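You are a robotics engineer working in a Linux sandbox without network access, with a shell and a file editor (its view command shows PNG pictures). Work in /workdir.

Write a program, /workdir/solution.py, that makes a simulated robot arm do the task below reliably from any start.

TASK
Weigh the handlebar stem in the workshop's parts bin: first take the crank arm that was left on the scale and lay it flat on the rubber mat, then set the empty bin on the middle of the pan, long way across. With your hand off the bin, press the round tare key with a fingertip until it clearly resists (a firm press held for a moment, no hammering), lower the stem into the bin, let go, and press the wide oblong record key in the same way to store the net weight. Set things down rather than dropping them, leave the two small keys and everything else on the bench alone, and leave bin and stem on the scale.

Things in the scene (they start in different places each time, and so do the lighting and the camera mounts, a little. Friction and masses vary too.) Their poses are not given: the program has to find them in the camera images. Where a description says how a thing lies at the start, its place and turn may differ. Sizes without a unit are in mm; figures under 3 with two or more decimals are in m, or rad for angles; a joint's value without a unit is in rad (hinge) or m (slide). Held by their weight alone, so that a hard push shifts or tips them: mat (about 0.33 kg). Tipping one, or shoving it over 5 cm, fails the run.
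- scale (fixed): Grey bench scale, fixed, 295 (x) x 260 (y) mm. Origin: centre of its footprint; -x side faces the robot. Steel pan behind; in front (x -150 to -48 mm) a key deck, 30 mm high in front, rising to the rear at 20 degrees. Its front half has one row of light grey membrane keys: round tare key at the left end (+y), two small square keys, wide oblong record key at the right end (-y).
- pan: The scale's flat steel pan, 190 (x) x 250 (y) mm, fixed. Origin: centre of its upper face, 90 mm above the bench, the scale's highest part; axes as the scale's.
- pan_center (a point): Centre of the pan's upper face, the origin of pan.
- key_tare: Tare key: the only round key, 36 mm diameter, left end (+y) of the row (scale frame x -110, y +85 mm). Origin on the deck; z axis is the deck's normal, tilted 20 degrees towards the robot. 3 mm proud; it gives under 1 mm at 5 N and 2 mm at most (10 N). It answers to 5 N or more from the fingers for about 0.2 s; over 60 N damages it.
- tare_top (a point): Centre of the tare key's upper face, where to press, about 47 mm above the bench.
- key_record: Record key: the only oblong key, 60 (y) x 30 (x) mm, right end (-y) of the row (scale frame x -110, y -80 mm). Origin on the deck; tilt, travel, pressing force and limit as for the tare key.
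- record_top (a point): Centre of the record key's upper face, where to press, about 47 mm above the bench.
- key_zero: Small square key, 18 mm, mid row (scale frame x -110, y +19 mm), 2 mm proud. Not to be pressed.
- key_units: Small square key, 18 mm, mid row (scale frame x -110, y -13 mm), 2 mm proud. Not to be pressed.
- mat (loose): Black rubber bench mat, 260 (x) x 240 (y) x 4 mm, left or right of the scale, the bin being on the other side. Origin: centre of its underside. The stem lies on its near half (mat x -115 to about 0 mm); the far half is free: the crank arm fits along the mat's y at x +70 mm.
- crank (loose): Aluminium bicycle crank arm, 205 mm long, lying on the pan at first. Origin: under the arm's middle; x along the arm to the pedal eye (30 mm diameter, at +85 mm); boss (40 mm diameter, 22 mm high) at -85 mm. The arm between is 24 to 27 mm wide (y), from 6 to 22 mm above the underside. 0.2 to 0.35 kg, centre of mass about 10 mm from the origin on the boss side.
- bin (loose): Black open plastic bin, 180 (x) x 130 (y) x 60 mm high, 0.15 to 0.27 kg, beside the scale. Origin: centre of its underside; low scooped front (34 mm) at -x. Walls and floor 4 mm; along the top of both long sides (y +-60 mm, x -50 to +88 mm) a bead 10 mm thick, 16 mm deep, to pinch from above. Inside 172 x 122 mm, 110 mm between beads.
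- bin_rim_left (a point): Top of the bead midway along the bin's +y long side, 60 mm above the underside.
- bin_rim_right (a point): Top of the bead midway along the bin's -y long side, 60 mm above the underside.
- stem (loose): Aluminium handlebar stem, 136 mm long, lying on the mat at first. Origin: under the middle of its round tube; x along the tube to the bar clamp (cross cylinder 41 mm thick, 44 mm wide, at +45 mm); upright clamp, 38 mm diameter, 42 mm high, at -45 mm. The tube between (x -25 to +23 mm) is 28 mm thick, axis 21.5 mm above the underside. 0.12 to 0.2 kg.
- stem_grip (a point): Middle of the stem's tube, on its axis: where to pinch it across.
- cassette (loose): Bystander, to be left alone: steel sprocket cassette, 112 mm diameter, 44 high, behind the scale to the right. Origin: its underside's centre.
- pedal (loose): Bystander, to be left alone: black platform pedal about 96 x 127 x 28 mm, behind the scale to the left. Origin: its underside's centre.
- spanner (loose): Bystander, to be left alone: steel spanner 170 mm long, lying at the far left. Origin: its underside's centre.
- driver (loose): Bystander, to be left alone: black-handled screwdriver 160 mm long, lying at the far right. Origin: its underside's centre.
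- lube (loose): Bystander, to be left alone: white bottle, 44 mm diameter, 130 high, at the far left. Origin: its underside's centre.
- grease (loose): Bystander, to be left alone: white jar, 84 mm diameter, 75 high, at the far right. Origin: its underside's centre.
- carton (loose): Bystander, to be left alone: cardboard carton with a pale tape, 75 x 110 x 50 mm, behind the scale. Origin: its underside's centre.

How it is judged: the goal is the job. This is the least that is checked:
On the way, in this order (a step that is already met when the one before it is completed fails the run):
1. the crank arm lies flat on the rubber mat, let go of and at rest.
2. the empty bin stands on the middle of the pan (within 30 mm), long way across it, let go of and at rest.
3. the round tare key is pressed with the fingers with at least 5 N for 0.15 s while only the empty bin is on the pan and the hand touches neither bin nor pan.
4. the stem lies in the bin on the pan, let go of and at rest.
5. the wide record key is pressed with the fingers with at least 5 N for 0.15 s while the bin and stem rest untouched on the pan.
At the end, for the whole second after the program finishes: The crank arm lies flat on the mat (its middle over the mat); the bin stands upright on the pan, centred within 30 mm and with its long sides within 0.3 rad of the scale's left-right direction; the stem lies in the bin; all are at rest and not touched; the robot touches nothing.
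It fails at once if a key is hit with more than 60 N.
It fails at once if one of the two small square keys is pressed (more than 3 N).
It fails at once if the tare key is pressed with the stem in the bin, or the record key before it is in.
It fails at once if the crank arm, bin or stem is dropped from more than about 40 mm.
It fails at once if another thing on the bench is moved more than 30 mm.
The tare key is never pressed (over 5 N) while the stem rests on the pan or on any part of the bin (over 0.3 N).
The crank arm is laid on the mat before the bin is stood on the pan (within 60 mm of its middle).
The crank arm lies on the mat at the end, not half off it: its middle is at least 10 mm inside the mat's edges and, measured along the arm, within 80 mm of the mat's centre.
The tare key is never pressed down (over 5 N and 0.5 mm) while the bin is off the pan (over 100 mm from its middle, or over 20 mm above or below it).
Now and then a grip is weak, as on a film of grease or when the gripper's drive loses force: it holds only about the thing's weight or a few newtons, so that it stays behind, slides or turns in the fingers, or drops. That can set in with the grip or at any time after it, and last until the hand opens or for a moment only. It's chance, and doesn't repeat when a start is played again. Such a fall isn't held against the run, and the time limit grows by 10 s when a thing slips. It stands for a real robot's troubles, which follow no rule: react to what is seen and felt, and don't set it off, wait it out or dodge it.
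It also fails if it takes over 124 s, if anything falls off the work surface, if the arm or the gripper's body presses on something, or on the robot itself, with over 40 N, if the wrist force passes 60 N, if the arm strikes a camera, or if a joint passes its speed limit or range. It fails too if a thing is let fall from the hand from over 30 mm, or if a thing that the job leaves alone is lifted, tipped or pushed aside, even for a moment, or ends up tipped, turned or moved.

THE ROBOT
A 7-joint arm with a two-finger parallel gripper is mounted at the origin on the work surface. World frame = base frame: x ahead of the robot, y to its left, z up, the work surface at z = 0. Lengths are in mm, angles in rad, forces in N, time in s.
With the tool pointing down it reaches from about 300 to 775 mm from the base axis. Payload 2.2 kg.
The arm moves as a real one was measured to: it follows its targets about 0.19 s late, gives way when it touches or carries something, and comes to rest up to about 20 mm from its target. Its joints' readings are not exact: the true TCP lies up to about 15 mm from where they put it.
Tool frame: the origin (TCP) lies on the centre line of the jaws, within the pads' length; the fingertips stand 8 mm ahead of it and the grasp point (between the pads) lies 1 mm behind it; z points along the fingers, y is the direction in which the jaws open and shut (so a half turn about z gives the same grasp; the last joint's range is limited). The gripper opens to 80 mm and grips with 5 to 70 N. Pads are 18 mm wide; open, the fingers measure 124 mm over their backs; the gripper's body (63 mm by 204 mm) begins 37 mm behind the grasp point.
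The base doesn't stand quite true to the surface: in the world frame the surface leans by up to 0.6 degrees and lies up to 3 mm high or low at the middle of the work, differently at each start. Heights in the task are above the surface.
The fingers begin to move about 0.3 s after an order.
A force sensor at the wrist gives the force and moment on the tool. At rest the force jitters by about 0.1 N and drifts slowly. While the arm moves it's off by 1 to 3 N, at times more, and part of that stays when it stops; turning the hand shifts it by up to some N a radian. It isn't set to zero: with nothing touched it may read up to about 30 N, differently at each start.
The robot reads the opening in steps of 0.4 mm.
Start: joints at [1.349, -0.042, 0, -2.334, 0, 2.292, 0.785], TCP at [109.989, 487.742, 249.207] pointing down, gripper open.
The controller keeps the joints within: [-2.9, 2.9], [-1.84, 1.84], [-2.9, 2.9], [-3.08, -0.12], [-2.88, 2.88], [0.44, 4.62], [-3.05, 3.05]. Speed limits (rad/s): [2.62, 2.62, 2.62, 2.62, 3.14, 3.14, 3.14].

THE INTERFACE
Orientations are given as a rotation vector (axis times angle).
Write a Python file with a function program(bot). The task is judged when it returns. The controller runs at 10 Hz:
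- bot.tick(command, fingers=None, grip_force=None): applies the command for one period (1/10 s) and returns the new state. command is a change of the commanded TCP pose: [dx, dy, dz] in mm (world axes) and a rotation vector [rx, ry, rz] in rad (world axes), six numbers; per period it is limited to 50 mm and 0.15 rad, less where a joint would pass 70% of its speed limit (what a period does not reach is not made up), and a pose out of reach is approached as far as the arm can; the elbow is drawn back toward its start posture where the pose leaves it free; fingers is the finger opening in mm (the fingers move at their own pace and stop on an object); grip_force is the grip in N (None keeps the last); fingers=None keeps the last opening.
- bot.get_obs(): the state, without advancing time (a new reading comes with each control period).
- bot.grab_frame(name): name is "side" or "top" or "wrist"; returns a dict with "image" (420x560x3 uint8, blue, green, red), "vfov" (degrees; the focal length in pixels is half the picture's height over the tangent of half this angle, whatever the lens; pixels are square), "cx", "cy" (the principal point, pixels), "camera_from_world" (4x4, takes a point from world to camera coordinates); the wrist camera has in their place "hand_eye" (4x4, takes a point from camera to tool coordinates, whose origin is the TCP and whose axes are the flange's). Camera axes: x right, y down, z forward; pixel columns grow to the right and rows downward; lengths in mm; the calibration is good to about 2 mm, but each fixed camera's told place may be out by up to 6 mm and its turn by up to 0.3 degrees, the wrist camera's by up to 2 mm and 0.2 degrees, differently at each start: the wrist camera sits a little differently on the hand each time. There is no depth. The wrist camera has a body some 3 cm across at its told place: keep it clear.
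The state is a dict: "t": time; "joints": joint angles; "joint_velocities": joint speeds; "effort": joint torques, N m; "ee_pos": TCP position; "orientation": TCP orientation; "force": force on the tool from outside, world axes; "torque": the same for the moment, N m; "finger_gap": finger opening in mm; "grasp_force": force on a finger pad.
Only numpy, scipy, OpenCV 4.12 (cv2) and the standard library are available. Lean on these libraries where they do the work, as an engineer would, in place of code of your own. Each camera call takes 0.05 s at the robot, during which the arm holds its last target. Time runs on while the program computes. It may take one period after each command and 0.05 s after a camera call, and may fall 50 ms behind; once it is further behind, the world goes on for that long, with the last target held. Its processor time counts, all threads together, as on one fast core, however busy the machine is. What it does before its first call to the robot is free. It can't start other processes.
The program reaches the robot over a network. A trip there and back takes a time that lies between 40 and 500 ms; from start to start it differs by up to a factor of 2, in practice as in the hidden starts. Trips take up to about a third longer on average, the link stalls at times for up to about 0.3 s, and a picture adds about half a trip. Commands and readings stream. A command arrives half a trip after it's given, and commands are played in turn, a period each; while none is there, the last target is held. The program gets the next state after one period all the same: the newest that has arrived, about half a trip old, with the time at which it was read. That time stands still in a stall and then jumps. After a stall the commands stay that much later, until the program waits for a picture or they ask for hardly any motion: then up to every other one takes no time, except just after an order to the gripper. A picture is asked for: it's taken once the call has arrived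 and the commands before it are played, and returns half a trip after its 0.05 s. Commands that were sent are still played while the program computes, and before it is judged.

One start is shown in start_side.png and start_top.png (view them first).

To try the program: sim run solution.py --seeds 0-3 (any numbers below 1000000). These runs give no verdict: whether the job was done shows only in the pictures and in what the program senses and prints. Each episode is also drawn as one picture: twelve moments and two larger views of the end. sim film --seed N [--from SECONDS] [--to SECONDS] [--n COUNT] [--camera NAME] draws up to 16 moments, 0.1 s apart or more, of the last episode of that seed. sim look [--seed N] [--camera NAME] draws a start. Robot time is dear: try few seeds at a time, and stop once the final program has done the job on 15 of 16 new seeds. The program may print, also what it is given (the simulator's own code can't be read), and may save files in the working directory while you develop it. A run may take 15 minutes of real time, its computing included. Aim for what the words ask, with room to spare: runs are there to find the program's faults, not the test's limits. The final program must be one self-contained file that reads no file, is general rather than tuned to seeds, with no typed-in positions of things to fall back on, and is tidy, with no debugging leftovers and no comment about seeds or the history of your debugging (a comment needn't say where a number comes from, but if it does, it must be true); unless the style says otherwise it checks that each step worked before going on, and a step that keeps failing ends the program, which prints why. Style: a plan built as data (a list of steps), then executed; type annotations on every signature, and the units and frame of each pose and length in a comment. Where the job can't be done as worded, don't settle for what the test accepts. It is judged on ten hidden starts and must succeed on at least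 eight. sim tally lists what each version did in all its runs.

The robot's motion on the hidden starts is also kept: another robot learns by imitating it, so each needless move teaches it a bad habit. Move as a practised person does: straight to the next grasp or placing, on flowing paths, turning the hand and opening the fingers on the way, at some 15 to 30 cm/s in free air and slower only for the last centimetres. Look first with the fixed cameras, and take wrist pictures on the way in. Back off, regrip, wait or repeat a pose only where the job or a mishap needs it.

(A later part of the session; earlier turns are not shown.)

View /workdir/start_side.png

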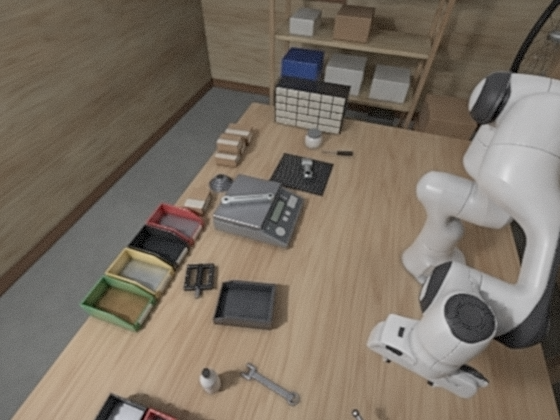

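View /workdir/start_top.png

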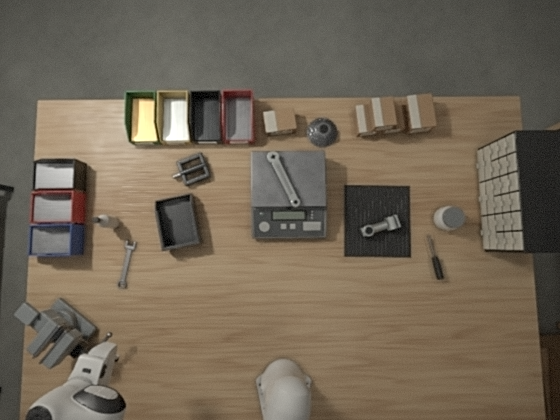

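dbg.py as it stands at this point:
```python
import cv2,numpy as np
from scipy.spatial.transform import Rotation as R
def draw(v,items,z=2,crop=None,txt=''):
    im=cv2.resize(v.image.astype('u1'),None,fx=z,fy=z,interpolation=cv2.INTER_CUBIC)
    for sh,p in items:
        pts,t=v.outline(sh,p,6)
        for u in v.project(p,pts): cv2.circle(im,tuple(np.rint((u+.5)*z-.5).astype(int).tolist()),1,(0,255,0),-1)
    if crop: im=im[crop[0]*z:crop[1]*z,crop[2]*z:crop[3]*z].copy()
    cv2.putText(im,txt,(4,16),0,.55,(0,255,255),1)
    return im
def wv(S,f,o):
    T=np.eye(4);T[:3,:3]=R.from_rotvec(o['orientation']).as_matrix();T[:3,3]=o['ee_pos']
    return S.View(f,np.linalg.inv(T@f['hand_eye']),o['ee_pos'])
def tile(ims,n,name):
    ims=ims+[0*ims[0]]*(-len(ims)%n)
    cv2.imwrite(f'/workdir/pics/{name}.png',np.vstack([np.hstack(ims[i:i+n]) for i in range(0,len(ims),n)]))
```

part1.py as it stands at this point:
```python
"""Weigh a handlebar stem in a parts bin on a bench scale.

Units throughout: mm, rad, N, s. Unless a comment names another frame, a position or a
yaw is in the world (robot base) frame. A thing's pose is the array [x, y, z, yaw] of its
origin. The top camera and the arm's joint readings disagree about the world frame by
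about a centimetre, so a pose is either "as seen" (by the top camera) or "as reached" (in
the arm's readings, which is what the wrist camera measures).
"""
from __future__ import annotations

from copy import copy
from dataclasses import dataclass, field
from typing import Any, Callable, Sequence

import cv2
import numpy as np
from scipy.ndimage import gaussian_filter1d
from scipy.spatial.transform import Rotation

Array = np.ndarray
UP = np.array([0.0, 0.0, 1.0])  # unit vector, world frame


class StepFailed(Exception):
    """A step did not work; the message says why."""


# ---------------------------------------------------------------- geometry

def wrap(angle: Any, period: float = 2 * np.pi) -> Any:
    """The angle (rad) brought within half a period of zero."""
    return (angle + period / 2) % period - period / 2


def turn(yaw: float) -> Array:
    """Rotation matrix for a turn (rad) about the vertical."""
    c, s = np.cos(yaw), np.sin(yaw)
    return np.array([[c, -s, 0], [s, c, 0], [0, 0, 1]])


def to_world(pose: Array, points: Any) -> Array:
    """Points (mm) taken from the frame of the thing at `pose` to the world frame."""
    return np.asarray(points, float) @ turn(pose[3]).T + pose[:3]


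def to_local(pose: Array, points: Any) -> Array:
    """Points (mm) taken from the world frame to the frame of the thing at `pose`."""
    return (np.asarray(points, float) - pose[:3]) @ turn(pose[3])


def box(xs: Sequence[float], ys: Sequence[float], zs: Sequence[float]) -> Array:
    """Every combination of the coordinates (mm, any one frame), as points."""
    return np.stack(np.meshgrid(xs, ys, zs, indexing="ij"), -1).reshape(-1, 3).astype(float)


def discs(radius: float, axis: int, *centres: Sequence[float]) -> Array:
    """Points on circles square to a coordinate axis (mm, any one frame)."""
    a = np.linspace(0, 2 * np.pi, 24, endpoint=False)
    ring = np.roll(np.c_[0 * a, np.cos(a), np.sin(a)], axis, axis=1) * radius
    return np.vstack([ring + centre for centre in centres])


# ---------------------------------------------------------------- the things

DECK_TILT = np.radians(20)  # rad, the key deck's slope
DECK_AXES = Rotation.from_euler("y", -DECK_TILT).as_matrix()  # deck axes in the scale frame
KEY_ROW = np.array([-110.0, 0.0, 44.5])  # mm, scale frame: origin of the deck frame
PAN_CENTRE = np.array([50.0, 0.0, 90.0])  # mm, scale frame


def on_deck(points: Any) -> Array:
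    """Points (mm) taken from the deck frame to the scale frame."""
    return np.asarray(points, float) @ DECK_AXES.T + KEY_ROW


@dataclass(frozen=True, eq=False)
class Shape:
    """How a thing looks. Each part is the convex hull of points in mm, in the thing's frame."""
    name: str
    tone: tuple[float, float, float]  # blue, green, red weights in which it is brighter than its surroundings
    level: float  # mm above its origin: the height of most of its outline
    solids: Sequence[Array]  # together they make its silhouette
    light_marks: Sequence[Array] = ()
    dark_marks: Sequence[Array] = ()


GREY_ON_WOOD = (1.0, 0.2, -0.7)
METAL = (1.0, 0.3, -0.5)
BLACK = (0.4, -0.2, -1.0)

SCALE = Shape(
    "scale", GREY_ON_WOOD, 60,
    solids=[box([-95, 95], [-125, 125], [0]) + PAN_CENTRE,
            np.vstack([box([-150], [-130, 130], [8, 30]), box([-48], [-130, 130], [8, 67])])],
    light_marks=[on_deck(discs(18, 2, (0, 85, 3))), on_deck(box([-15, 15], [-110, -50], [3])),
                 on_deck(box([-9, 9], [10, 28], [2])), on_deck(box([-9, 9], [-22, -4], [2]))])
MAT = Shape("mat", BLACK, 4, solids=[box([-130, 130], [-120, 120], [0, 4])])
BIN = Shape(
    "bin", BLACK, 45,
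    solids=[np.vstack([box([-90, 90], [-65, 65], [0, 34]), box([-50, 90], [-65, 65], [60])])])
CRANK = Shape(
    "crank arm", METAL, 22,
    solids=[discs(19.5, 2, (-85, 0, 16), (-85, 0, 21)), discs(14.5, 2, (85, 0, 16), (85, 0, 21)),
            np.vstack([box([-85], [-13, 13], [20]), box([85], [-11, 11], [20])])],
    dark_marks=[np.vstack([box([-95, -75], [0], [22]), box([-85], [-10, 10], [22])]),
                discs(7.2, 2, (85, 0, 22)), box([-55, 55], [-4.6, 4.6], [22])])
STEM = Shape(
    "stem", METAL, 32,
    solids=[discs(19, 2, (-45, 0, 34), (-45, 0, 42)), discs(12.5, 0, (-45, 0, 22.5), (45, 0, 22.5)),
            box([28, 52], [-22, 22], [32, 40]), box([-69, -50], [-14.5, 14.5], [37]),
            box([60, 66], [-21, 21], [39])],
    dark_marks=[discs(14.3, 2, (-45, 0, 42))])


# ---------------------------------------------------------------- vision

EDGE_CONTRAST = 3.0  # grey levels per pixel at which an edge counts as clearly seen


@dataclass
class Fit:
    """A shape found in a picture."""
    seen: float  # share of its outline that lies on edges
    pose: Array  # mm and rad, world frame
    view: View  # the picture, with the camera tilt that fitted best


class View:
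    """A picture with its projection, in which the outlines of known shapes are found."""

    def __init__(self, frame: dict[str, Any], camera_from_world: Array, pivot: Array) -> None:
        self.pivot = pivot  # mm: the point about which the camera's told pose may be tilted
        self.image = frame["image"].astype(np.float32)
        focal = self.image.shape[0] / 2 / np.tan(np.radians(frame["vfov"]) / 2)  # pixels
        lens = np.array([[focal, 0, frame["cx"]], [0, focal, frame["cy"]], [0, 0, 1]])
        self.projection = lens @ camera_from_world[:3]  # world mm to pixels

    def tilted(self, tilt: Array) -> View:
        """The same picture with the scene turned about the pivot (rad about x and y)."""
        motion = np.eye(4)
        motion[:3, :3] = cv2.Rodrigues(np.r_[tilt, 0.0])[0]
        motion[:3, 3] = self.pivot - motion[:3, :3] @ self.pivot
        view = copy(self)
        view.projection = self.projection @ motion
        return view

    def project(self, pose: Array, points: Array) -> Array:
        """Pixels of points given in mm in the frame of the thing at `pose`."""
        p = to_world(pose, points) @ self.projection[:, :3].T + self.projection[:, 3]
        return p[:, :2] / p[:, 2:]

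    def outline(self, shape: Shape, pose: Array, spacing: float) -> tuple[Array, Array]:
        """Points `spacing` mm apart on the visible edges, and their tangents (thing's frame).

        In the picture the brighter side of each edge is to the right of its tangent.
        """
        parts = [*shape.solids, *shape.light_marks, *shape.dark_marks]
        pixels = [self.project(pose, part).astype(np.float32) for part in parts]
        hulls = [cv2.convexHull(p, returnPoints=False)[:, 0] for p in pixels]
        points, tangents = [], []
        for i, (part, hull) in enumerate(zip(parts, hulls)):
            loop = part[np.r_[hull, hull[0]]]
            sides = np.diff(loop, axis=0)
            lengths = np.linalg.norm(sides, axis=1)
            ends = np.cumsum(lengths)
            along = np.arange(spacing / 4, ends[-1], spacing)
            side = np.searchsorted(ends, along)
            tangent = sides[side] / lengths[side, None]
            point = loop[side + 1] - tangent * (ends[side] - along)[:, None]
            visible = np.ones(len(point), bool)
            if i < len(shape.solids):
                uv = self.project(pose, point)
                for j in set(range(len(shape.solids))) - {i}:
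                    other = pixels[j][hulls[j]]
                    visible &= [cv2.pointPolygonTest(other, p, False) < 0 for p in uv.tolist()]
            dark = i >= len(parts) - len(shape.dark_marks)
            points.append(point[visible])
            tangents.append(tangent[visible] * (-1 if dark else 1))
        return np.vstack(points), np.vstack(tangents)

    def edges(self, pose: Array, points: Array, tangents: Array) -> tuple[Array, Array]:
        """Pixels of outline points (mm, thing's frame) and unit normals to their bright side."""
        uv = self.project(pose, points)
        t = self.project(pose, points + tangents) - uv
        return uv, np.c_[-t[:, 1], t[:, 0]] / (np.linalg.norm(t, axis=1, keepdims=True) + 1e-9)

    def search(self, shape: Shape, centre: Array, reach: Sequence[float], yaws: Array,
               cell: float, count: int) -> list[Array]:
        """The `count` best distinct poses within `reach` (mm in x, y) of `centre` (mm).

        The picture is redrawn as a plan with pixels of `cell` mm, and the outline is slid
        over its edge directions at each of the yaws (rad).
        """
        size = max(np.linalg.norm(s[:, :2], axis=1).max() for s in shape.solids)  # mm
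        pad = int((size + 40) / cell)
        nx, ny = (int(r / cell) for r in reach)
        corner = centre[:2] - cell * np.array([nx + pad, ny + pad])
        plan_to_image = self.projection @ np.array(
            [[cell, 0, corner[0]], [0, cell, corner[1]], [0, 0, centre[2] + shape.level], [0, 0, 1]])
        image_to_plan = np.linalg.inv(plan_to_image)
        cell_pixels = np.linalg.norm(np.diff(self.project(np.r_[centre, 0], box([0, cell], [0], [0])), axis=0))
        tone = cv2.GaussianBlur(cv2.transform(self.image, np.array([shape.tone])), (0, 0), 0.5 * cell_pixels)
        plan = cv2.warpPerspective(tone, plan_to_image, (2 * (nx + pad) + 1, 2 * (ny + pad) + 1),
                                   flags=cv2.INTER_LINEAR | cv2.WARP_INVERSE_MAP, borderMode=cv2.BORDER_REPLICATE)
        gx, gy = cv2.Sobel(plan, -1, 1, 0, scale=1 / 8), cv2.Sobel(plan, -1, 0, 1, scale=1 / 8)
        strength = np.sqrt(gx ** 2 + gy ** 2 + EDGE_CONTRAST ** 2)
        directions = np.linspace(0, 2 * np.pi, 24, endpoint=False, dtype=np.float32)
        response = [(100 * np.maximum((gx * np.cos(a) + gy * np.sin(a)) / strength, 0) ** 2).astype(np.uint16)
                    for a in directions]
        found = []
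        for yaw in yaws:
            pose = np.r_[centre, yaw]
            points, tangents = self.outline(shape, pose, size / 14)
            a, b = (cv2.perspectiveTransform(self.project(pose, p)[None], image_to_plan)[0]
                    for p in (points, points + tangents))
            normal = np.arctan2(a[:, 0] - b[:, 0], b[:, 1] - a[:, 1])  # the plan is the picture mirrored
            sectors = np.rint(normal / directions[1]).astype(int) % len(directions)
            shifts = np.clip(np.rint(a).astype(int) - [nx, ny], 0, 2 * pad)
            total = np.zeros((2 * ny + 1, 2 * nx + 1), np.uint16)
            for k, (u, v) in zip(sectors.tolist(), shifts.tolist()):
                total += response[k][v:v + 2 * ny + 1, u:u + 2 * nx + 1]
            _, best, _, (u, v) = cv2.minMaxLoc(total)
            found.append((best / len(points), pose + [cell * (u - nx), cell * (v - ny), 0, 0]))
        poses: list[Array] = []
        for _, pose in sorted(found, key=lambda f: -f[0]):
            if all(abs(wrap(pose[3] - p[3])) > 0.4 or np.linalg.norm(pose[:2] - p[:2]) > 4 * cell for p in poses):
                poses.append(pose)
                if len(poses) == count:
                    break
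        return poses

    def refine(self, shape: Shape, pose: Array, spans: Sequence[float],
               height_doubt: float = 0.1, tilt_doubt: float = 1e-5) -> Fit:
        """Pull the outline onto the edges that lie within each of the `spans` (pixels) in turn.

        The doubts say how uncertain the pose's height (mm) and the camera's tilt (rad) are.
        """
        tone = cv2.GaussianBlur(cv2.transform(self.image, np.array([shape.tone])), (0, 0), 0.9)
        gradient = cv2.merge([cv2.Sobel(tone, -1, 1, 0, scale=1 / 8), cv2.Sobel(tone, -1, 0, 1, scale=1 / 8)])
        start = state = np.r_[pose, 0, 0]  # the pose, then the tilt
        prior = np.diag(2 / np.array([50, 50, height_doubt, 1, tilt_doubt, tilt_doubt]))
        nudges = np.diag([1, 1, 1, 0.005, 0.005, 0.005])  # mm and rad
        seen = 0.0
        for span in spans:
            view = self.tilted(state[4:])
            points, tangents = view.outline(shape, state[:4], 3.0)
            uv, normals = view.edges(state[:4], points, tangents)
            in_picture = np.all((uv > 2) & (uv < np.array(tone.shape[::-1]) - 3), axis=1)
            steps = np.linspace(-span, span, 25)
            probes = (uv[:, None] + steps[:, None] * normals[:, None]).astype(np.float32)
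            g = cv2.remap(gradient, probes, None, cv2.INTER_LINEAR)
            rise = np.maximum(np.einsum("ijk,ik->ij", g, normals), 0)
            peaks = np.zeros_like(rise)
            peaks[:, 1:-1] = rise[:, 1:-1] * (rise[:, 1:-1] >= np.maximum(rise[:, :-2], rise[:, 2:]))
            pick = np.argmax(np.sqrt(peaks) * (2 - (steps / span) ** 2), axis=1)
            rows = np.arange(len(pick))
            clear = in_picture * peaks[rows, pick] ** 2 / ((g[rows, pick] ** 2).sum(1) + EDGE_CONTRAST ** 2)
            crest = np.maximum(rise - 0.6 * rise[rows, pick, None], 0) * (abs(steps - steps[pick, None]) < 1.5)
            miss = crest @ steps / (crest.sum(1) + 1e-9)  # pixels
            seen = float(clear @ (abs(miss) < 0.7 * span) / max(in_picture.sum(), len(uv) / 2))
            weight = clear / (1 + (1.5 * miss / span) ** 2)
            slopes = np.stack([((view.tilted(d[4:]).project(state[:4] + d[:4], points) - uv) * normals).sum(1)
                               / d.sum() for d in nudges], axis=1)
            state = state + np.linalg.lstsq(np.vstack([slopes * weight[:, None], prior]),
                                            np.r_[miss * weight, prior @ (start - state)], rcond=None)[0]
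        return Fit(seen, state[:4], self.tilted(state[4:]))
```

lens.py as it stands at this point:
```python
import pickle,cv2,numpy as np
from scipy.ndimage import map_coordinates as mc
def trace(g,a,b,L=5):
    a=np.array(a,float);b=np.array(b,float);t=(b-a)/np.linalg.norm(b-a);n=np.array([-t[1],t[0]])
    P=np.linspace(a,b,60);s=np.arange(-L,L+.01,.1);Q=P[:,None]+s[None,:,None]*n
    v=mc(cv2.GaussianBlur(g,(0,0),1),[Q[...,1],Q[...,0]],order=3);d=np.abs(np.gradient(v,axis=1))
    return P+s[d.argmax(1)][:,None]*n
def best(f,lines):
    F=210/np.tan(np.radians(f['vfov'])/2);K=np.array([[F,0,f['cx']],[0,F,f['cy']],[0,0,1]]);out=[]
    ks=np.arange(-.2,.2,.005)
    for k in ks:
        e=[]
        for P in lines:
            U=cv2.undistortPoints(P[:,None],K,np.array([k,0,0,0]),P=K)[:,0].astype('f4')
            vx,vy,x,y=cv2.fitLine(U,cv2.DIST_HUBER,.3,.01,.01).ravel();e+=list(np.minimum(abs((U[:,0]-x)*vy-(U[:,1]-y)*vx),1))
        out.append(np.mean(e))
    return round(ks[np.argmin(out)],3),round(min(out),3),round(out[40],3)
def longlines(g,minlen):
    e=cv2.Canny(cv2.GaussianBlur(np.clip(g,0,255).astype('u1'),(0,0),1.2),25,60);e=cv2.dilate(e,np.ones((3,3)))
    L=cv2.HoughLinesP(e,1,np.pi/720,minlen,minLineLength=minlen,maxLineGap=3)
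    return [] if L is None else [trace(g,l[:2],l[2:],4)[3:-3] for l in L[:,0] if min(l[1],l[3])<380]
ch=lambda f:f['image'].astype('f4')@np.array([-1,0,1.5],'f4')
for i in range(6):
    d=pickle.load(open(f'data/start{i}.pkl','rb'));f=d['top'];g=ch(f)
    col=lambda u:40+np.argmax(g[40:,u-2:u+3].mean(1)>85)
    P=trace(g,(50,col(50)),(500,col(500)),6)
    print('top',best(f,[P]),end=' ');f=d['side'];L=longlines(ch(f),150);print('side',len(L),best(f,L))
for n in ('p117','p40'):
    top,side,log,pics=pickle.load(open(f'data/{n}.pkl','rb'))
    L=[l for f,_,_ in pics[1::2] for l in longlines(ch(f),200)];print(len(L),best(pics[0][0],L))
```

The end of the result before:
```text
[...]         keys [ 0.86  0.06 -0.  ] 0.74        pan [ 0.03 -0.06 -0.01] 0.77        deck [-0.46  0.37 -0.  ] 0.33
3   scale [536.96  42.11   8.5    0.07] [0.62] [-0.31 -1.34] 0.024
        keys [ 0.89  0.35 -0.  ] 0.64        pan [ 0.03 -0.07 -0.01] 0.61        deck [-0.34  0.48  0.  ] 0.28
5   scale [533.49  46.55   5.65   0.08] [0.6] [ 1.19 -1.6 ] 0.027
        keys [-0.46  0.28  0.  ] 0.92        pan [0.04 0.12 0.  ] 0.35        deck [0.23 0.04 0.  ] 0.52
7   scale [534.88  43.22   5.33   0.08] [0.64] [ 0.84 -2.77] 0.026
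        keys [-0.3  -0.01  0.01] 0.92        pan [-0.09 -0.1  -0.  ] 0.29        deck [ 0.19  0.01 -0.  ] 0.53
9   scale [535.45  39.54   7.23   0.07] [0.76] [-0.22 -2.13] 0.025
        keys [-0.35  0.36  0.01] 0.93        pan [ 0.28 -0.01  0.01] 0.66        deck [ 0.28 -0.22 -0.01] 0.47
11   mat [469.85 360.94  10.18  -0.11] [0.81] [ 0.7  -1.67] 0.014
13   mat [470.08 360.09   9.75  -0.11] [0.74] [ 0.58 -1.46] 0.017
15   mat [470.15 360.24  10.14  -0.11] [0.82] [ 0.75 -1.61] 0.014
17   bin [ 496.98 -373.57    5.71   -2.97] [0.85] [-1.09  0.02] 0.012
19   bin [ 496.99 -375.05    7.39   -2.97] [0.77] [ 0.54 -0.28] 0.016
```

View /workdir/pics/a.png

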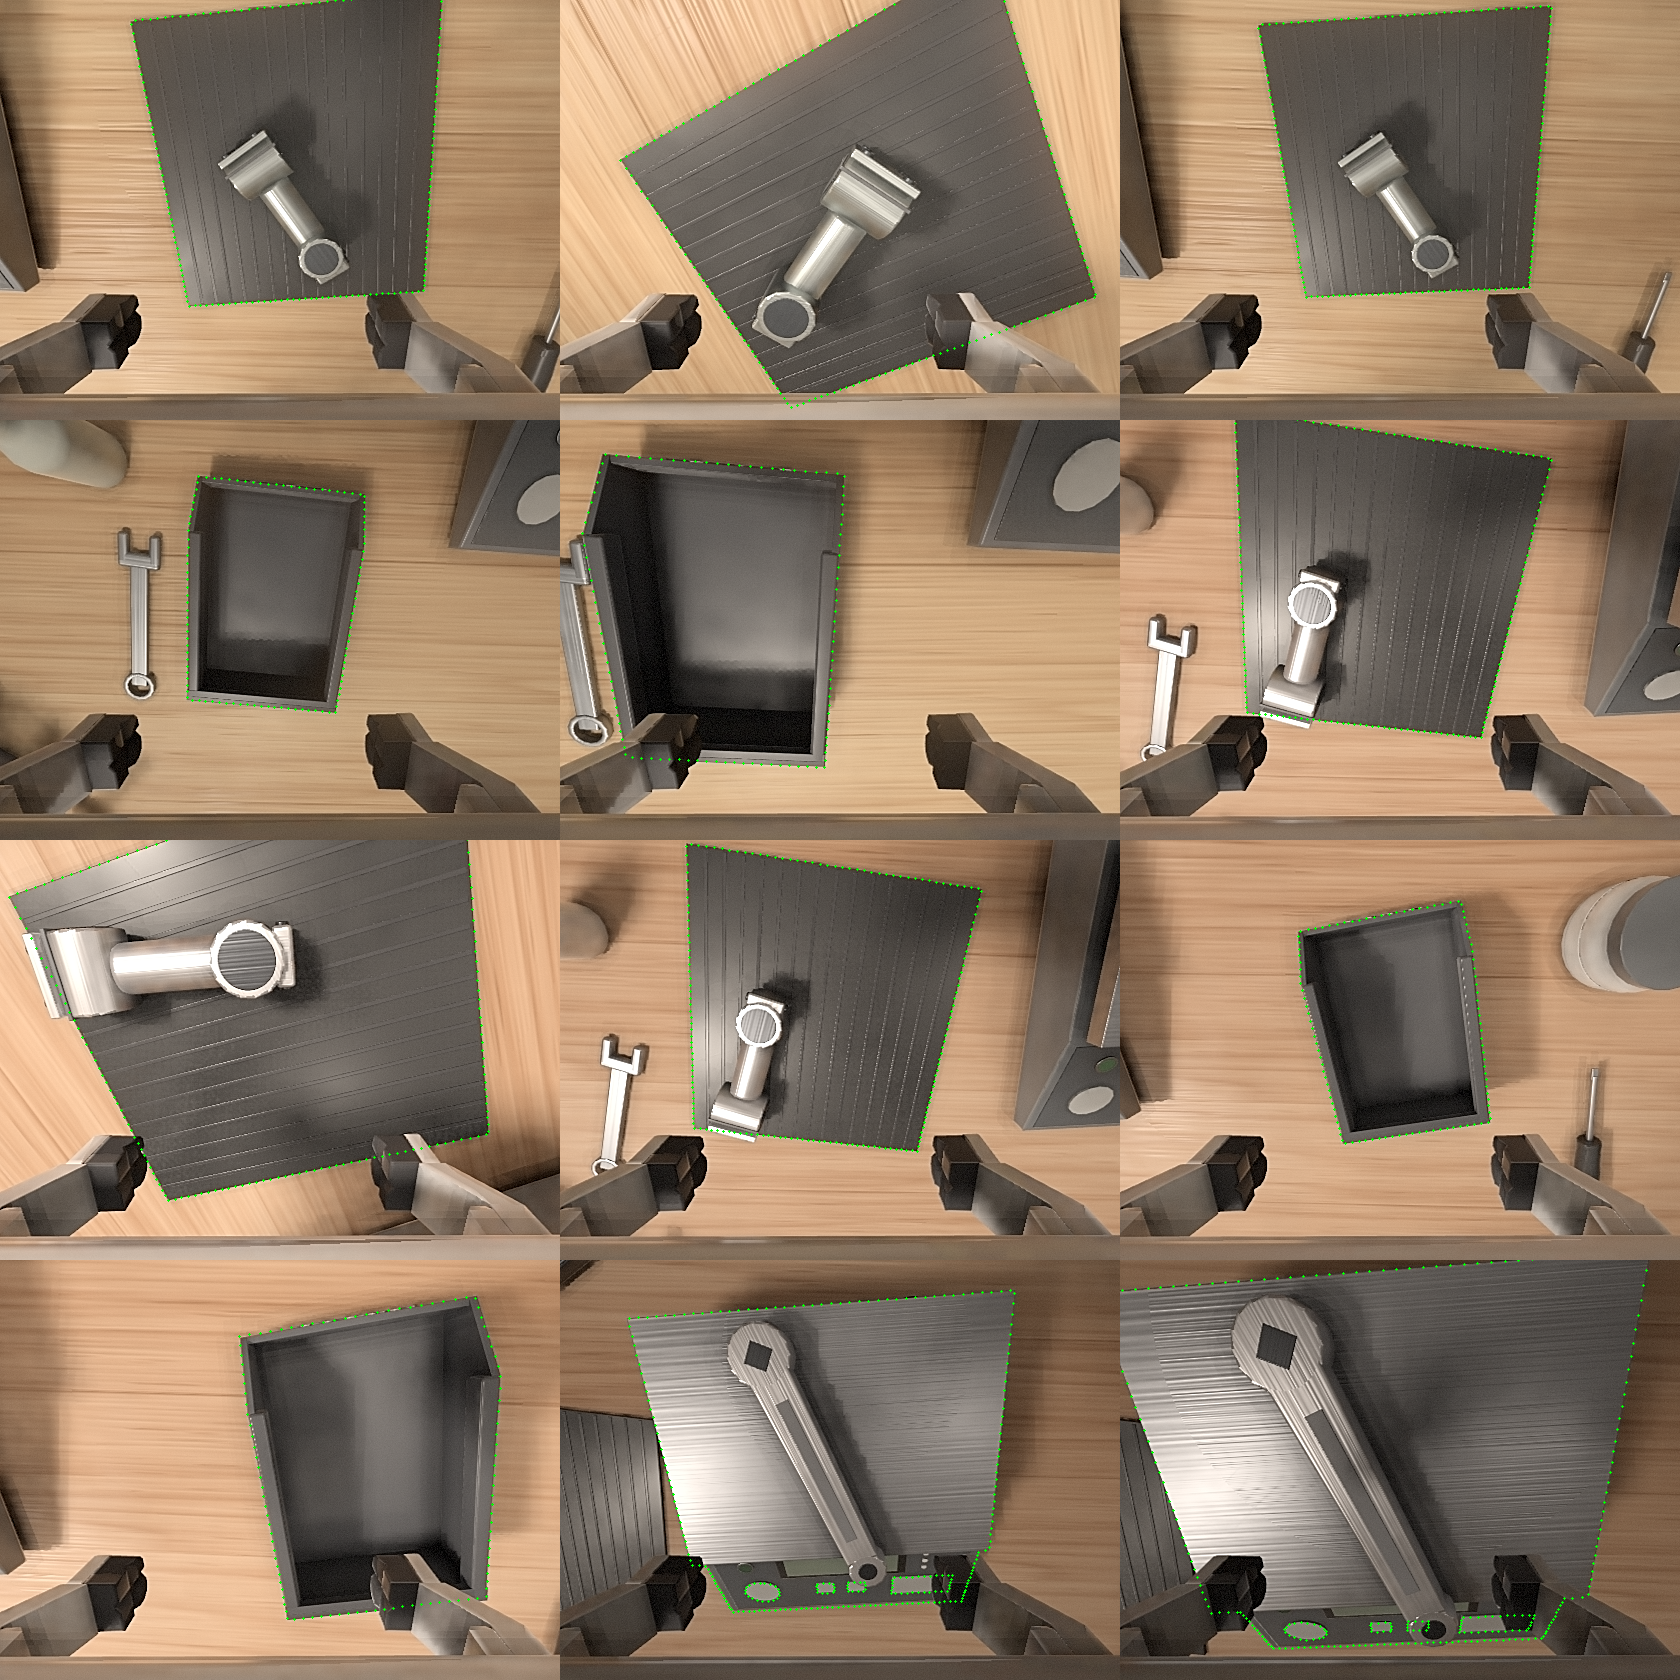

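```bash
cd /workdir; python3 - <<'E'
s=open('part1.py').read()
s=s.replace("GREY_ON_WOOD = (1.0, 0.2, -0.7)","GREY_ON_WOOD = (1.0, 0.1, -0.85)\nNOT_WOOD = (0.7, 0.0, -0.7)")
s=s.replace("from dataclasses import dataclass, field","from dataclasses import dataclass, replace")
s=s.replace("from scipy.ndimage import gaussian_filter1d","from scipy.ndimage import map_coordinates")
s+='''
    def find(self, shape: Shape, centre: Array, reach: Sequence[float], yaws: Array, cell: float,
             spans: Sequence[float], count: int = 1, **doubts: float) -> Fit:
        """Search and refine (units as there); the best of `count` candidates."""
        fits = [self.refine(shape, pose, spans, **doubts)
                for pose in self.search(shape, np.asarray(centre, float), reach, yaws, cell, count)]
        return max(fits, key=lambda fit: fit.seen)


FAR_SPANS = (3, 2, 1.5, 1.5)  # pixels, for the top camera
NEAR_SPANS = (12, 10, 7, 5, 3, 2, 2)  # pixels, for the wrist camera
ANY_YAW = np.arange(-np.pi, np.pi, 0.08)  # rad
SMALL_TURNS = np.linspace(-0.12, 0.12, 7)  # rad


def require(fit: Fit, share: float, name: str) -> Array:
    """The fitted pose (mm, rad), provided that this share of the outline was seen."""
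    if fit.seen < share:
        raise StepFailed(f"the {name} is not seen where it should be")
    return fit.pose


class FreeSpace:
    """How far each place on the bench is from anything bulky, from a top picture."""
    CELL = 5.0  # mm
    CORNER = np.array([250.0, -750.0])  # mm, as seen: the mapped area begins here
    CELLS = (130, 300)  # along x and y

    def __init__(self, view: View, ignored: Sequence[tuple[Shape, Array]]) -> None:
        blue, _, red = cv2.split(cv2.GaussianBlur(view.image, (0, 0), 1))
        warmth = (red - blue) / (red + blue + 60)
        taken = (warmth < 0.6 * np.percentile(warmth, 70)).astype(np.uint8)
        for shape, pose in ignored:
            hull = cv2.convexHull(view.project(pose, np.vstack(shape.solids) * 1.1).astype(np.int32))
            cv2.fillConvexPoly(taken, hull, 0)
        plan_to_image = view.projection @ np.array(
            [[self.CELL, 0, self.CORNER[0]], [0, self.CELL, self.CORNER[1]], [0, 0, 50], [0, 0, 1]])
        plan = cv2.warpPerspective(taken, plan_to_image, self.CELLS, flags=cv2.WARP_INVERSE_MAP)
        bulky = cv2.morphologyEx(plan, cv2.MORPH_OPEN, cv2.getStructuringElement(cv2.MORPH_ELLIPSE, (7, 7)))
        self.distance = self.CELL * cv2.distanceTransform(1 - bulky, cv2.DIST_L2, 5)  # mm

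    def around_hand(self, places: Array, yaw: float) -> Array:
        """Room (mm) round the gripper's body with the TCP over each place (mm, as seen) at a yaw (rad)."""
        spine = box([0], np.linspace(-76, 76, 5), [0]) @ turn(yaw).T  # mm from the TCP
        cells = ((places[..., None, :2] + spine[:, :2]) - self.CORNER) / self.CELL
        return map_coordinates(self.distance, [cells[..., 1], cells[..., 0]], order=1, mode="nearest").min(-1) - 32


# ---------------------------------------------------------------- the arm
# A hand pose is [x, y, z, yaw, lean]: the TCP in mm as reached, the direction of the tool's
# x axis in rad, and the angle in rad by which the fingers point forward of straight down.

PERIOD = 0.1  # s
SPEED = 260.0  # mm/s in free air
TURN_SPEED = 1.2  # rad/s
ACCELERATION = 600.0  # mm/s^2
CREEP = 35.0  # mm/s for the last centimetre before a touch
BEND = 70.0  # mm before and after a corner over which a path is rounded
SAG = 2.0  # mm by which the hand ends below its target after a descent
BUMP = 18.0  # N: a change of force that means an unforeseen contact

Watch = Callable[[], None]  # called every period of a move; raises StepFailed to stop it


class Bumped(StepFailed):
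    """The hand, or what it holds, met something in mid move."""


def attitude(hand: Array) -> Rotation:
    """The tool's orientation (world frame) at a hand pose."""
    return Rotation.from_euler("ZYX", [hand[3], -hand[4], np.pi])


def shifted(hand: Array, shift: Array) -> Array:
    """The hand pose moved by `shift` (mm, world frame)."""
    return np.r_[hand[:3] + shift, hand[3:]]


def at_height(hand: Array, z: float) -> Array:
    """The hand pose moved straight up or down to height `z` (mm, as reached)."""
    return shifted(hand, (z - hand[2]) * UP)


def flowing_path(corners: Sequence[Array], end_speed: float) -> Array:
    """One hand pose per period along the rounded corners, arriving at `end_speed` (mm/s)."""
    def length(change: Array) -> Array:
        return np.maximum(np.linalg.norm(change[..., :3], axis=-1),
                          np.linalg.norm(change[..., 3:], axis=-1) * SPEED / TURN_SPEED) + 1e-6

    t = np.linspace(0, 1, 20)[:, None]
    pieces = [corners[0]]
    for i in range(1, len(corners) - 1):
        back, ahead = corners[i - 1] - corners[i], corners[i + 1] - corners[i]
        back = back * min(BEND / length(back), 1 if i == 1 else 0.5)
        ahead = ahead * min(BEND / length(ahead), 1 if i == len(corners) - 2 else 0.5)
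        pieces.append(corners[i] + (1 - t) ** 2 * back + t ** 2 * ahead)
    curve = np.vstack([*pieces, corners[-1]])
    arc = np.r_[0, np.cumsum(length(np.diff(curve, axis=0)))]  # mm
    s = np.linspace(0, arc[-1], 400)
    speed = np.minimum(SPEED, np.sqrt(np.minimum(2 * ACCELERATION * s, 2 * ACCELERATION * s[::-1] + end_speed ** 2)))
    times = np.r_[0, np.cumsum(2 * np.diff(s) / (speed[1:] + speed[:-1]))]
    reached = np.interp(np.linspace(0, times[-1], int(np.ceil(times[-1] / PERIOD)) + 1)[1:], times, s)
    return np.stack([np.interp(reached, arc, column) for column in curve.T], axis=1)


class Arm:
    """Streams hand poses to the robot and keeps its readings."""

    def __init__(self, bot: Any) -> None:
        self.bot = bot
        self.state = bot.get_obs()
        self.forces = [self.state["force"]]  # N, world frame, one per period
        self.sent_attitude = Rotation.from_rotvec(self.state["orientation"])
        self.target = np.r_[self.state["ee_pos"], self.pose[3], 0]  # the hand pose last commanded

    @property
    def pose(self) -> Array:
        """The TCP's last read [x, y, z, yaw] (mm, rad, as reached)."""
        x_axis = Rotation.from_rotvec(self.state["orientation"]).apply([1, 0, 0])
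        return np.r_[self.state["ee_pos"], np.arctan2(x_axis[1], x_axis[0])]

    def steady_force(self, periods: int) -> Array:
        """Median of the last force readings (N, world frame)."""
        return np.median(self.forces[-periods:], axis=0)

    def send(self, hand: Array, fingers: float | None = None, grip: float | None = None) -> None:
        """Command a hand pose for one period, and perhaps an opening (mm) and a grip (N)."""
        goal = attitude(hand)
        command = np.r_[hand[:3] - self.target[:3], (goal * self.sent_attitude.inv()).as_rotvec()]
        self.state = self.bot.tick(command, fingers=fingers, grip_force=grip)
        self.target, self.sent_attitude = hand, goal
        self.forces.append(self.state["force"])

    def hold(self, seconds: float, until: Callable[[], bool] = bool) -> bool:
        """Keep the target for at most this long; says whether the condition came true."""
        for _ in range(round(seconds / PERIOD)):
            self.send(self.target)
            if until():
                return True
        return False

    def move(self, corners: Sequence[Array], fingers: float | None = None, end_speed: float = 0.0,
             watch: Watch | None = None, bump: float = BUMP) -> None:
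        """Flow through hand poses; the fingers get their opening (mm) once well under way."""
        free = self.steady_force(2)
        path = flowing_path([self.target, *corners], end_speed)
        for i, hand in enumerate(path):
            self.send(hand, fingers if i == min(3, len(path) - 1) else None)
            if watch:
                watch()
            if np.linalg.norm(self.state["force"] - free) > bump:
                raise Bumped("the hand met something on its way")

    def feel(self, direction: Array, gap: float, limit: float, force: float, free: Array,
             watch: Watch | None = None) -> bool:
        """Creep along a unit direction until it is resisted with `force` (N) more than `free`.

        Contact is expected after `gap` mm, beyond which the hand slows; gives up after `limit` mm.
        """
        gone = 0.0  # mm
        while min((free - f) @ direction for f in self.forces[-2:]) < force:
            if gone > limit:
                return False
            step = PERIOD * (CREEP if gone < gap else CREEP / 3)
            gone += step
            self.send(shifted(self.target, step * direction))
            if watch:
                watch()
        return True

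    def aim(self, hand: Array) -> Array:
        """The target that takes the hand, now at rest above it, down to this hand pose."""
        return shifted(hand, np.r_[(self.target[:2] - self.pose[:2]) / 2, SAG])

    def top_view(self) -> View:
        """A picture from the top camera; poses found in it are as seen."""
        frame = self.bot.grab_frame("top")
        return View(frame, frame["camera_from_world"], np.zeros(3))

    def wrist_view(self) -> View:
        """A picture from the wrist camera, with the hand at rest; poses found in it are as reached."""
        frame = self.bot.grab_frame("wrist")
        self.state = self.bot.get_obs()
        world_from_tool = np.eye(4)
        world_from_tool[:3, :3] = Rotation.from_rotvec(self.state["orientation"]).as_matrix()
        world_from_tool[:3, 3] = self.state["ee_pos"]
        return View(frame, np.linalg.inv(world_from_tool @ frame["hand_eye"]), self.state["ee_pos"])

    def nearest_yaw(self, yaw: float, place: Array) -> float:
        """Of a yaw and its half turns (rad), the nearest one the last joint allows at `place` (mm)."""
        bearing = np.arctan2(place[1], place[0])
        options = [a for a in wrap(yaw, np.pi) + np.pi * np.arange(-1, 2) if -2.0 < a - bearing < 3.4]
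        return min(options, key=lambda a: abs(a - self.target[3]))


# ---------------------------------------------------------------- the bench

MAT_TOP = 4.0  # mm above the bench
BIN_FLOOR, BIN_TOP = 4.0, 60.0  # mm above the bin's underside
FINGERTIP = 8.0  # mm ahead of the TCP
HEADROOM = 35.0  # mm between what travels and what it passes over
SETTLING = 0.3  # s that the hand needs to catch up with its target


class Bench:
    """Where the things are."""

    def __init__(self, view: View) -> None:
        middle = np.array([540.0, 0, 0])  # mm: the middle of the arm's reach, about which all of it is searched
        scale = require(view.find(SCALE, middle, (240, 400), np.arange(-0.8, 0.8, 0.06), 6, FAR_SPANS), 0.35, "scale")
        mat = require(view.find(MAT, middle, (240, 600), ANY_YAW[::2] / 2, 6, FAR_SPANS), 0.6, "mat")
        other_side = to_world(scale, [-50, -380 * np.sign(mat[1] - scale[1]), 0])
        self.seen = {  # poses as seen
            SCALE: scale,
            MAT: mat,
            BIN: require(view.find(BIN, other_side, (170, 220), ANY_YAW, 5, FAR_SPANS, 2), 0.45, "bin"),
            CRANK: require(view.find(CRANK, to_world(scale, PAN_CENTRE), (70, 100), ANY_YAW, 3, FAR_SPANS, 2),
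                           0.4, "crank arm"),
            STEM: require(view.find(STEM, mat[:3] + MAT_TOP * UP, (130, 130), ANY_YAW, 3, FAR_SPANS, 2), 0.4, "stem"),
        }
        self.free_space = FreeSpace(view, [(MAT, mat), (BIN, self.seen[BIN]), (STEM, self.seen[STEM])])
        self.offset = np.zeros(4)  # as reached minus as seen: mm outward, leftward and up, and rad

    def offset_at(self, pose: Array) -> Array:
        """As reached minus as seen (mm, rad) at a pose. Most of it swings round with the arm."""
        return np.r_[turn(np.arctan2(pose[1], pose[0])) @ self.offset[:3], self.offset[3]]

    def reached(self, seen: Array) -> Array:
        """A pose as seen, turned into the pose as reached."""
        return seen + self.offset_at(seen)

    def register(self, view: View, landmark: Shape) -> Fit:
        """Find the scale or the mat in a wrist picture and learn the offset from it."""
        seen = self.seen[landmark]
        guess = self.reached(seen)
        shape = replace(MAT, tone=NOT_WOOD) if landmark is MAT else landmark
        fit = view.find(shape, guess[:3], (32, 32), guess[3] + SMALL_TURNS / 2, 4, NEAR_SPANS,
                        height_doubt=8, tilt_doubt=0.02)
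        change = require(fit, 0.3, landmark.name) - seen
        self.offset = np.r_[change[:3] @ turn(np.arctan2(seen[1], seen[0])), change[3]]
        return fit

    def support(self, place: Array) -> Shape | None:
        """The scale or the mat if the place (mm, as seen) is on it."""
        for shape, half_size in ((SCALE, (150, 130)), (MAT, (130, 120))):
            if np.all(np.abs(to_local(self.seen[shape], place[:3])[:2]) < half_size):
                return shape
        return None

    def look_closely(self, view: View, shape: Shape) -> Array:
        """A loose thing's pose as reached, from a wrist picture."""
        support = self.support(self.seen[shape])
        if support:
            view = self.register(view, support).view
        guess = self.reached(self.seen[shape])
        yaws = guess[3] + np.r_[SMALL_TURNS, SMALL_TURNS + np.pi]
        if shape is BIN and not support:
            fit = view.find(replace(BIN, tone=NOT_WOOD), guess[:3], (32, 32), yaws, 3, NEAR_SPANS, 2,
                            height_doubt=5, tilt_doubt=0.02)
        else:
            fit = view.find(shape, guess[:3], (30, 30), yaws, 2, NEAR_SPANS[2:], 2,
                            height_doubt=0.3 if support else 1.0)
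        return require(fit, 0.35, shape.name)

    def skyline(self) -> float:
        """Height (mm, as reached) of the top of the scale, or of the bin if it stands there."""
        return max(PAN_CENTRE[2], self.seen[BIN][2] + BIN_TOP) + self.offset[2]


# ---------------------------------------------------------------- grasps, places and checks
# A grasp rule gives the hand pose that grasps a thing lying at `pose` (as reached). A place
# rule gives the pose (as seen) to which the thing, now held at `pose`, is to go. A check
# looks at a top picture and raises StepFailed unless the thing lies as it should.

def grasp_crank(arm: Arm, bench: Bench, pose: Array) -> Array:
    """Across the arm at its centre of mass."""
    point = to_world(pose, [-10, 0, 13])
    return np.r_[point, arm.nearest_yaw(pose[3], point), 0]


def grasp_stem(arm: Arm, bench: Bench, pose: Array) -> Array:
    """Across the tube, a little high so that the gripper's body will stay above the bin's rim."""
    point = to_world(pose, [0, 0, 23.5])
    return np.r_[point, arm.nearest_yaw(pose[3], point), 0]


def grasp_bin(arm: Arm, bench: Bench, pose: Array) -> Array:
    """By the bead nearer the scale, unless the other leaves the hand more room that it needs."""
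    def merit(point: Array) -> float:
        room = bench.free_space.around_hand(point - bench.offset_at(pose)[:3], pose[3])  # mm
        return min(room, 20) - 0.05 * np.linalg.norm(point - bench.seen[SCALE][:3])

    point = max(to_world(pose, box([3], [-60, 60], [50])), key=merit)
    return np.r_[point, arm.nearest_yaw(pose[3], point), 0]


def place_crank(arm: Arm, bench: Bench, pose: Array) -> Array:
    """Wholly on the mat, clear of the stem and with room for the hand, by the least turn and travel."""
    mat, stem = bench.seen[MAT], bench.seen[STEM]
    grid = np.arange(-102, 103, 6)  # mm, mat frame
    places = to_world(mat, box(grid, grid, [MAT_TOP]))
    options = []
    for yaw in mat[3] + np.linspace(0, np.pi, 20, endpoint=False):
        swing = arm.nearest_yaw(yaw, mat) - arm.target[3]  # rad
        spine = places[:, None] + box(np.linspace(-85, 85, 7), [0], [0]) @ turn(yaw).T
        inside = (np.array([130, 120]) - np.abs(to_local(mat, spine[:, ::6])[..., :2])).min((1, 2)) - 20  # mm
        x, y, _ = np.moveaxis(to_local(stem, spine), -1, 0)
        from_stem = np.hypot(np.maximum(np.abs(x) - 50, 0), y).min(1) - 45  # mm
        room = bench.free_space.around_hand(places, yaw)  # mm
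        cost = (2 * np.maximum(15 - inside, 0) ** 2 + np.maximum(40 - from_stem, 0) ** 2
                + 2 * np.maximum(30 - room, 0) ** 2 - np.minimum(inside, 25)
                + 20 * abs(swing) + 0.05 * np.linalg.norm(places - pose[:3], axis=1))
        options.append((cost.min(), np.r_[places[cost.argmin()], pose[3] + swing]))
    return min(options, key=lambda option: option[0])[1]


def place_bin(arm: Arm, bench: Bench, pose: Array) -> Array:
    """Across the middle of the pan, by the shorter turn; the held side to the robot if it is all one."""
    scale = bench.seen[SCALE]
    centre = to_world(scale, PAN_CENTRE)
    held_side = np.sign(to_local(arm.pose, pose[:3])[1])
    hand_yaw = min(scale[3] + np.array([-0.5, 0.5]) * np.pi,
                   key=lambda a: abs(a - arm.target[3]) + 0.5 * held_side * np.sign(a))
    return np.r_[centre, hand_yaw + np.pi * round((pose[3] - arm.target[3]) / np.pi)]


def place_stem(arm: Arm, bench: Bench, pose: Array) -> Array:
    """Along the middle of the bin's floor."""
    bin_pose = bench.seen[BIN]
    hand_yaw = arm.nearest_yaw(bin_pose[3], bin_pose)
    return np.r_[bin_pose[:3] + BIN_FLOOR * UP, hand_yaw + np.pi * round((pose[3] - arm.target[3]) / np.pi)]


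def see_again(view: View, bench: Bench, shape: Shape, share: float) -> Array:
    """Find a thing in a top picture near where it is thought to be, and note its pose (as seen)."""
    guess = bench.seen[shape]
    fit = view.find(shape, guess[:3], (36, 36), guess[3] + np.linspace(-0.3, 0.3, 11), 3, FAR_SPANS)
    bench.seen[shape] = require(fit, share, shape.name)
    return fit.pose


def check_crank(view: View, bench: Bench) -> None:
    """Boss and pedal eye are both on the mat."""
    ends = to_world(see_again(view, bench, CRANK, 0.45), box([-85, 85], [0], [0]))
    if any(bench.support(end) is not MAT for end in ends):
        raise StepFailed("the crank arm is partly off the mat")


def check_bin(view: View, bench: Bench) -> None:
    """The bin stands across the middle of the pan."""
    pose, scale = see_again(view, bench, BIN, 0.35), bench.seen[SCALE]
    off_centre = np.linalg.norm((to_local(scale, pose[:3]) - PAN_CENTRE)[:2])  # mm
    if off_centre > 22 or abs(wrap(pose[3] - scale[3] - np.pi / 2, np.pi)) > 0.2:
        raise StepFailed("the bin is not square on the middle of the pan")


def check_stem(view: View, bench: Bench) -> None:
    """The stem lies inside the bin, which is still in its place."""
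    check_bin(view, bench)
    clamps = to_world(see_again(view, bench, STEM, 0.35), box([-45, 45], [0], [0]))
    if np.any(np.abs(to_local(bench.seen[BIN], clamps)[:, :2]) > (72, 47)):
        raise StepFailed("the stem is not inside the bin")


# ---------------------------------------------------------------- the steps

def travel(arm: Arm, bench: Bench, hand: Array, fingers: float) -> None:
    """Take the empty hand up and over to a hand pose, setting its opening (mm) on the way."""
    height = bench.skyline() + FINGERTIP + HEADROOM  # mm, as reached
    far = np.linalg.norm(hand[:2] - arm.target[:2]) > 30
    corners = [at_height(arm.target, max(height, hand[2]))] if far and arm.target[2] < height else []
    arm.move([*corners, hand], fingers)


@dataclass(frozen=True)
class Transfer:
    """Pick a thing up and set it down elsewhere."""
    title: str
    thing: Shape
    grasp: Callable[[Arm, Bench, Array], Array]
    place: Callable[[Arm, Bench, Array], Array]
    check: Callable[[View, Bench], None]
    look_from: float  # mm above the grasp, where the wrist picture is taken
    width: float  # mm between the pads when it is held
    grip: float  # N

    def approach(self, arm: Arm, bench: Bench) -> None:
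        """Bring the open hand over the thing."""
        grasp = self.grasp(arm, bench, bench.reached(bench.seen[self.thing]))
        travel(arm, bench, shifted(grasp, self.look_from * UP), self.width + 30)

    def perform(self, arm: Arm, bench: Bench) -> None:
        """Look, grasp, carry, set down and let go."""
        pose = bench.look_closely(arm.wrist_view(), self.thing)
        arm.move([arm.aim(self.grasp(arm, bench, pose))])
        arm.send(arm.target, 0, self.grip)
        arm.hold(2.0, lambda: arm.state["finger_gap"] < self.width + 4 and arm.state["grasp_force"] > 1)
        if abs(arm.state["finger_gap"] - self.width) > 6:
            raise StepFailed(f"the fingers did not close on the {self.thing.name}")
        grasp = self.grasp(arm, bench, pose)
        held_at = to_local(pose, arm.pose[:3])  # mm: the TCP in the thing's frame
        held_at[1] = to_local(pose, grasp[:3])[1]  # the jaws have centred it
        goal = self.place(arm, bench, pose)
        rest = bench.reached(goal)
        hand = np.r_[to_world(rest, held_at), arm.target[3] + wrap(rest[3] - pose[3]), 0]
        height = bench.skyline() + HEADROOM + held_at[2]  # mm, as reached

        def still_held() -> None:
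            if arm.state["finger_gap"] < self.width / 3:
                raise StepFailed(f"the {self.thing.name} slipped out of the fingers")

        arm.move([at_height(arm.target, height), at_height(hand, height), shifted(hand, 14 * UP)],
                 end_speed=CREEP, watch=still_held)
        if not arm.feel(-UP, 12, 45, 4.0, arm.steady_force(5), still_held):
            raise StepFailed(f"the {self.thing.name} found nothing to rest on")
        bench.seen[self.thing] = goal
        arm.send(at_height(arm.target, arm.pose[2] + 1), self.width + 16)
        if not arm.hold(2.0, lambda: arm.state["finger_gap"] > self.width + 4):
            raise StepFailed("the fingers did not open")

    def recover(self, arm: Arm, bench: Bench) -> None:
        raise StepFailed("no recovery")


@dataclass(frozen=True)
class Press:
    """Press a key with the tips of the closed fingers."""
    title: str
    key_top: tuple[float, float, float]  # mm, deck frame
    check: None = None  # a press is checked by feel as it is made

    LEAN = 0.24  # rad: keeps the wrist camera away from the bin
    LOOK_FROM = 100.0  # mm from the key, along the fingers
    FIRM = 10.0  # N

    def touching(self, scale: Array) -> tuple[Array, Array]:
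        """The hand pose that just touches the key, and the fingers' direction (world frame)."""
        hand = np.r_[to_world(scale, on_deck(self.key_top)), scale[3], self.LEAN]
        direction = attitude(hand).apply(UP)
        return shifted(hand, -FINGERTIP * direction), direction

    def approach(self, arm: Arm, bench: Bench) -> None:
        """Bring the closed hand in front of the key."""
        hand, direction = self.touching(bench.reached(bench.seen[SCALE]))
        travel(arm, bench, shifted(hand, -self.LOOK_FROM * direction), 0)

    def perform(self, arm: Arm, bench: Bench) -> None:
        """Look, press until the key resists firmly, hold for a moment and ease off."""
        scale = bench.register(arm.wrist_view(), SCALE).pose
        hand, direction = self.touching(scale)
        free = arm.state["force"]  # N
        arm.move([shifted(arm.aim(hand), -10 * direction)], end_speed=CREEP)
        if not arm.feel(direction, 14, 60, 7.0, free):
            raise StepFailed("the key did not resist")
        arm.hold(0.4)
        pressed = min((free - f) @ direction for f in arm.forces[-4:])  # N
        miss = (arm.pose[:3] - hand[:3]) @ turn(scale[3]) @ DECK_AXES  # mm, deck frame
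        print("press", pressed, miss)
        arm.move([shifted(hand, -10 * direction)], bump=60)

    def recover(self, arm: Arm, bench: Bench) -> None:
        raise StepFailed("no recovery")


PLAN: list[Transfer | Press] = [
    Transfer("lay the crank arm on the mat", CRANK, grasp_crank, place_crank, check_crank,
             look_from=100, width=26, grip=50),
    Transfer("stand the bin on the pan", BIN, grasp_bin, place_bin, check_bin,
             look_from=120, width=10, grip=60),
    Press("press the tare key", (0, 85, 3)),
    Transfer("lower the stem into the bin", STEM, grasp_stem, place_stem, check_stem,
             look_from=135, width=28, grip=40),
    Press("press the record key", (0, -80, 3)),
]


def program(bot: Any) -> None:
    cv2.setNumThreads(1)
    arm = Arm(bot)
    bench = Bench(arm.top_view())
    check = None
    try:
      for step in PLAN:
        step.approach(arm, bench)
        if check:
            check(arm.top_view(), bench)
        else:
            arm.hold(SETTLING)
        step.perform(arm, bench)
        check = step.check
      arm.move([shifted(arm.target, 60 * UP)], bump=60)
    except StepFailed as e:
      print(step.title, e)
'''
open('solution.py','w').write(s)
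E
cat > harness.py <<'E'
import sys,pickle,time,traceback,types,numpy as np
S=types.ModuleType('sol');sys.modules['sol']=S
exec(compile(open('/workdir/solution.py').read(),'solution.py','exec'),S.__dict__)
np.set_printoptions(precision=2,suppress=True,linewidth=200)
class Bot:
    def __init__(s,b): s.b=b;s.log=[];s.pics=[];s.cmd=b.get_obs()['ee_pos'].copy()
    def get_obs(s): return s.b.get_obs()
    def tick(s,c,fingers=None,grip_force=None):
        s.cmd=s.cmd+c[:3];o=s.b.tick(c,fingers=fingers,grip_force=grip_force);s.log.append((s.cmd,fingers,o));return o
    def grab_frame(s,n):
        f=s.b.grab_frame(n);s.pics.append((n,f,s.b.get_obs()));return f
def program(bot,B=Bot):
    b=B(bot);fits=[];find=S.View.find
    def f2(v,sh,*a,**k):
        r=find(v,sh,*a,**k);fits.append((len(b.pics)-1,sh.name,r.pose,r.view.projection,r.seen))
        if len(b.pics)>1: print('%.1f'%bot.get_obs()['t'],b.pics[-1][0],sh.name,r.pose,'%.2f'%r.seen)
        return r
    S.View.find=f2
    try: S.program(b)
    except Exception: print(traceback.format_exc())
    name='r%d'%abs(b.pics[0][1]['camera_from_world'][:3,3].sum()*100%10000);print('log',name)
    pickle.dump((b.log,b.pics,fits),open(f'/workdir/data/{name}.pkl','wb'))
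E
cat > show.py <<'E'
import sys,pickle,solution as S
from dbg import *
np.set_printoptions(precision=1,suppress=True,linewidth=200)
log,pics,fits=pickle.load(open(f'data/{sys.argv[1]}.pkl','rb'))
sh={s.name:s for s in (S.SCALE,S.MAT,S.BIN,S.CRANK,S.STEM)};ims=[]
for i,(n,f,o) in enumerate(pics):
    v=S.View(f,np.eye(4),0);it=[]
    for k,nm,p,P,seen in fits:
        if k==i: v.projection=P;it.append((sh[nm],p))
    ims.append(draw(v,it,1,txt='%.1f'%o['t']) if n=='wrist' else cv2.resize(draw(v,it,2,(70,340,110,470),'%.1f'%o['t']),(560,420),interpolation=cv2.INTER_AREA))
tile(ims,3,'a')
if len(sys.argv)>2:
    f0=log[0][2]
    for c,fg,o in log:
        if float(sys.argv[2])<=o['t']<=float(sys.argv[3]):
            e=R.from_rotvec(o['orientation']).as_euler('ZYX',degrees=True);e[2]=e[2]%360-180
            print('%.1f'%o['t'],*('%6.1f'%x for x in c),'|',*('%6.1f'%x for x in o['ee_pos']),'|',*('%.0f'%x for x in e),'|',*('%5.1f'%x for x in o['force']-f0['force']),'|',*('%.2f'%x for x in (o['torque']-f0['torque'])[:2]),'| %.1f %.0f'%(o['finger_gap'],o['grasp_force']),'' if fg is None else fg)
E
sim run harness.py --seeds 0
```

```text
seed 0: ran (44.28 s, 0.4 s of it while the program computed)
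  peaks (forces smoothed over 0.04 s; joint_speed as a share of its limit): {'wrist_N': 17.82, 'joint_speed': 0.68}
  printed:
    4.1 wrist scale [536.87  42.84   8.55   0.07] 0.65
    4.2 wrist crank arm [572.11  52.5   98.64  -2.7 ] 0.84
    13.2 top crank arm [458.01 309.86   4.    -2.92] 0.94
    13.6 wrist bin [ 497.25 -374.33    7.59   -2.97] 0.81
    21.2 top bin [583.08  47.47  90.    -1.5 ] 0.75
    21.6 wrist scale [535.12  44.17   6.73   0.08] 0.64
    press 9.145908841485117 [-2.76 -3.75 -0.49]
    27.6 wrist mat [469.51 361.47  10.77  -0.12] 0.83
    27.7 wrist stem [433.54 422.31  14.71   2.83] 0.60
    37.6 top bin [583.51  47.29  90.    -1.5 ] 0.75
    37.6 top stem [574.96  49.59  94.     1.64] 0.68
    38.0 wrist scale [536.26  40.79   6.84   0.08] 0.67
    press 10.197329191016404 [-1.49  2.58 -2.23]
    log r8770
seed 0 drawn, picture: /workdir/pics/film_23_0.png
1 run
```

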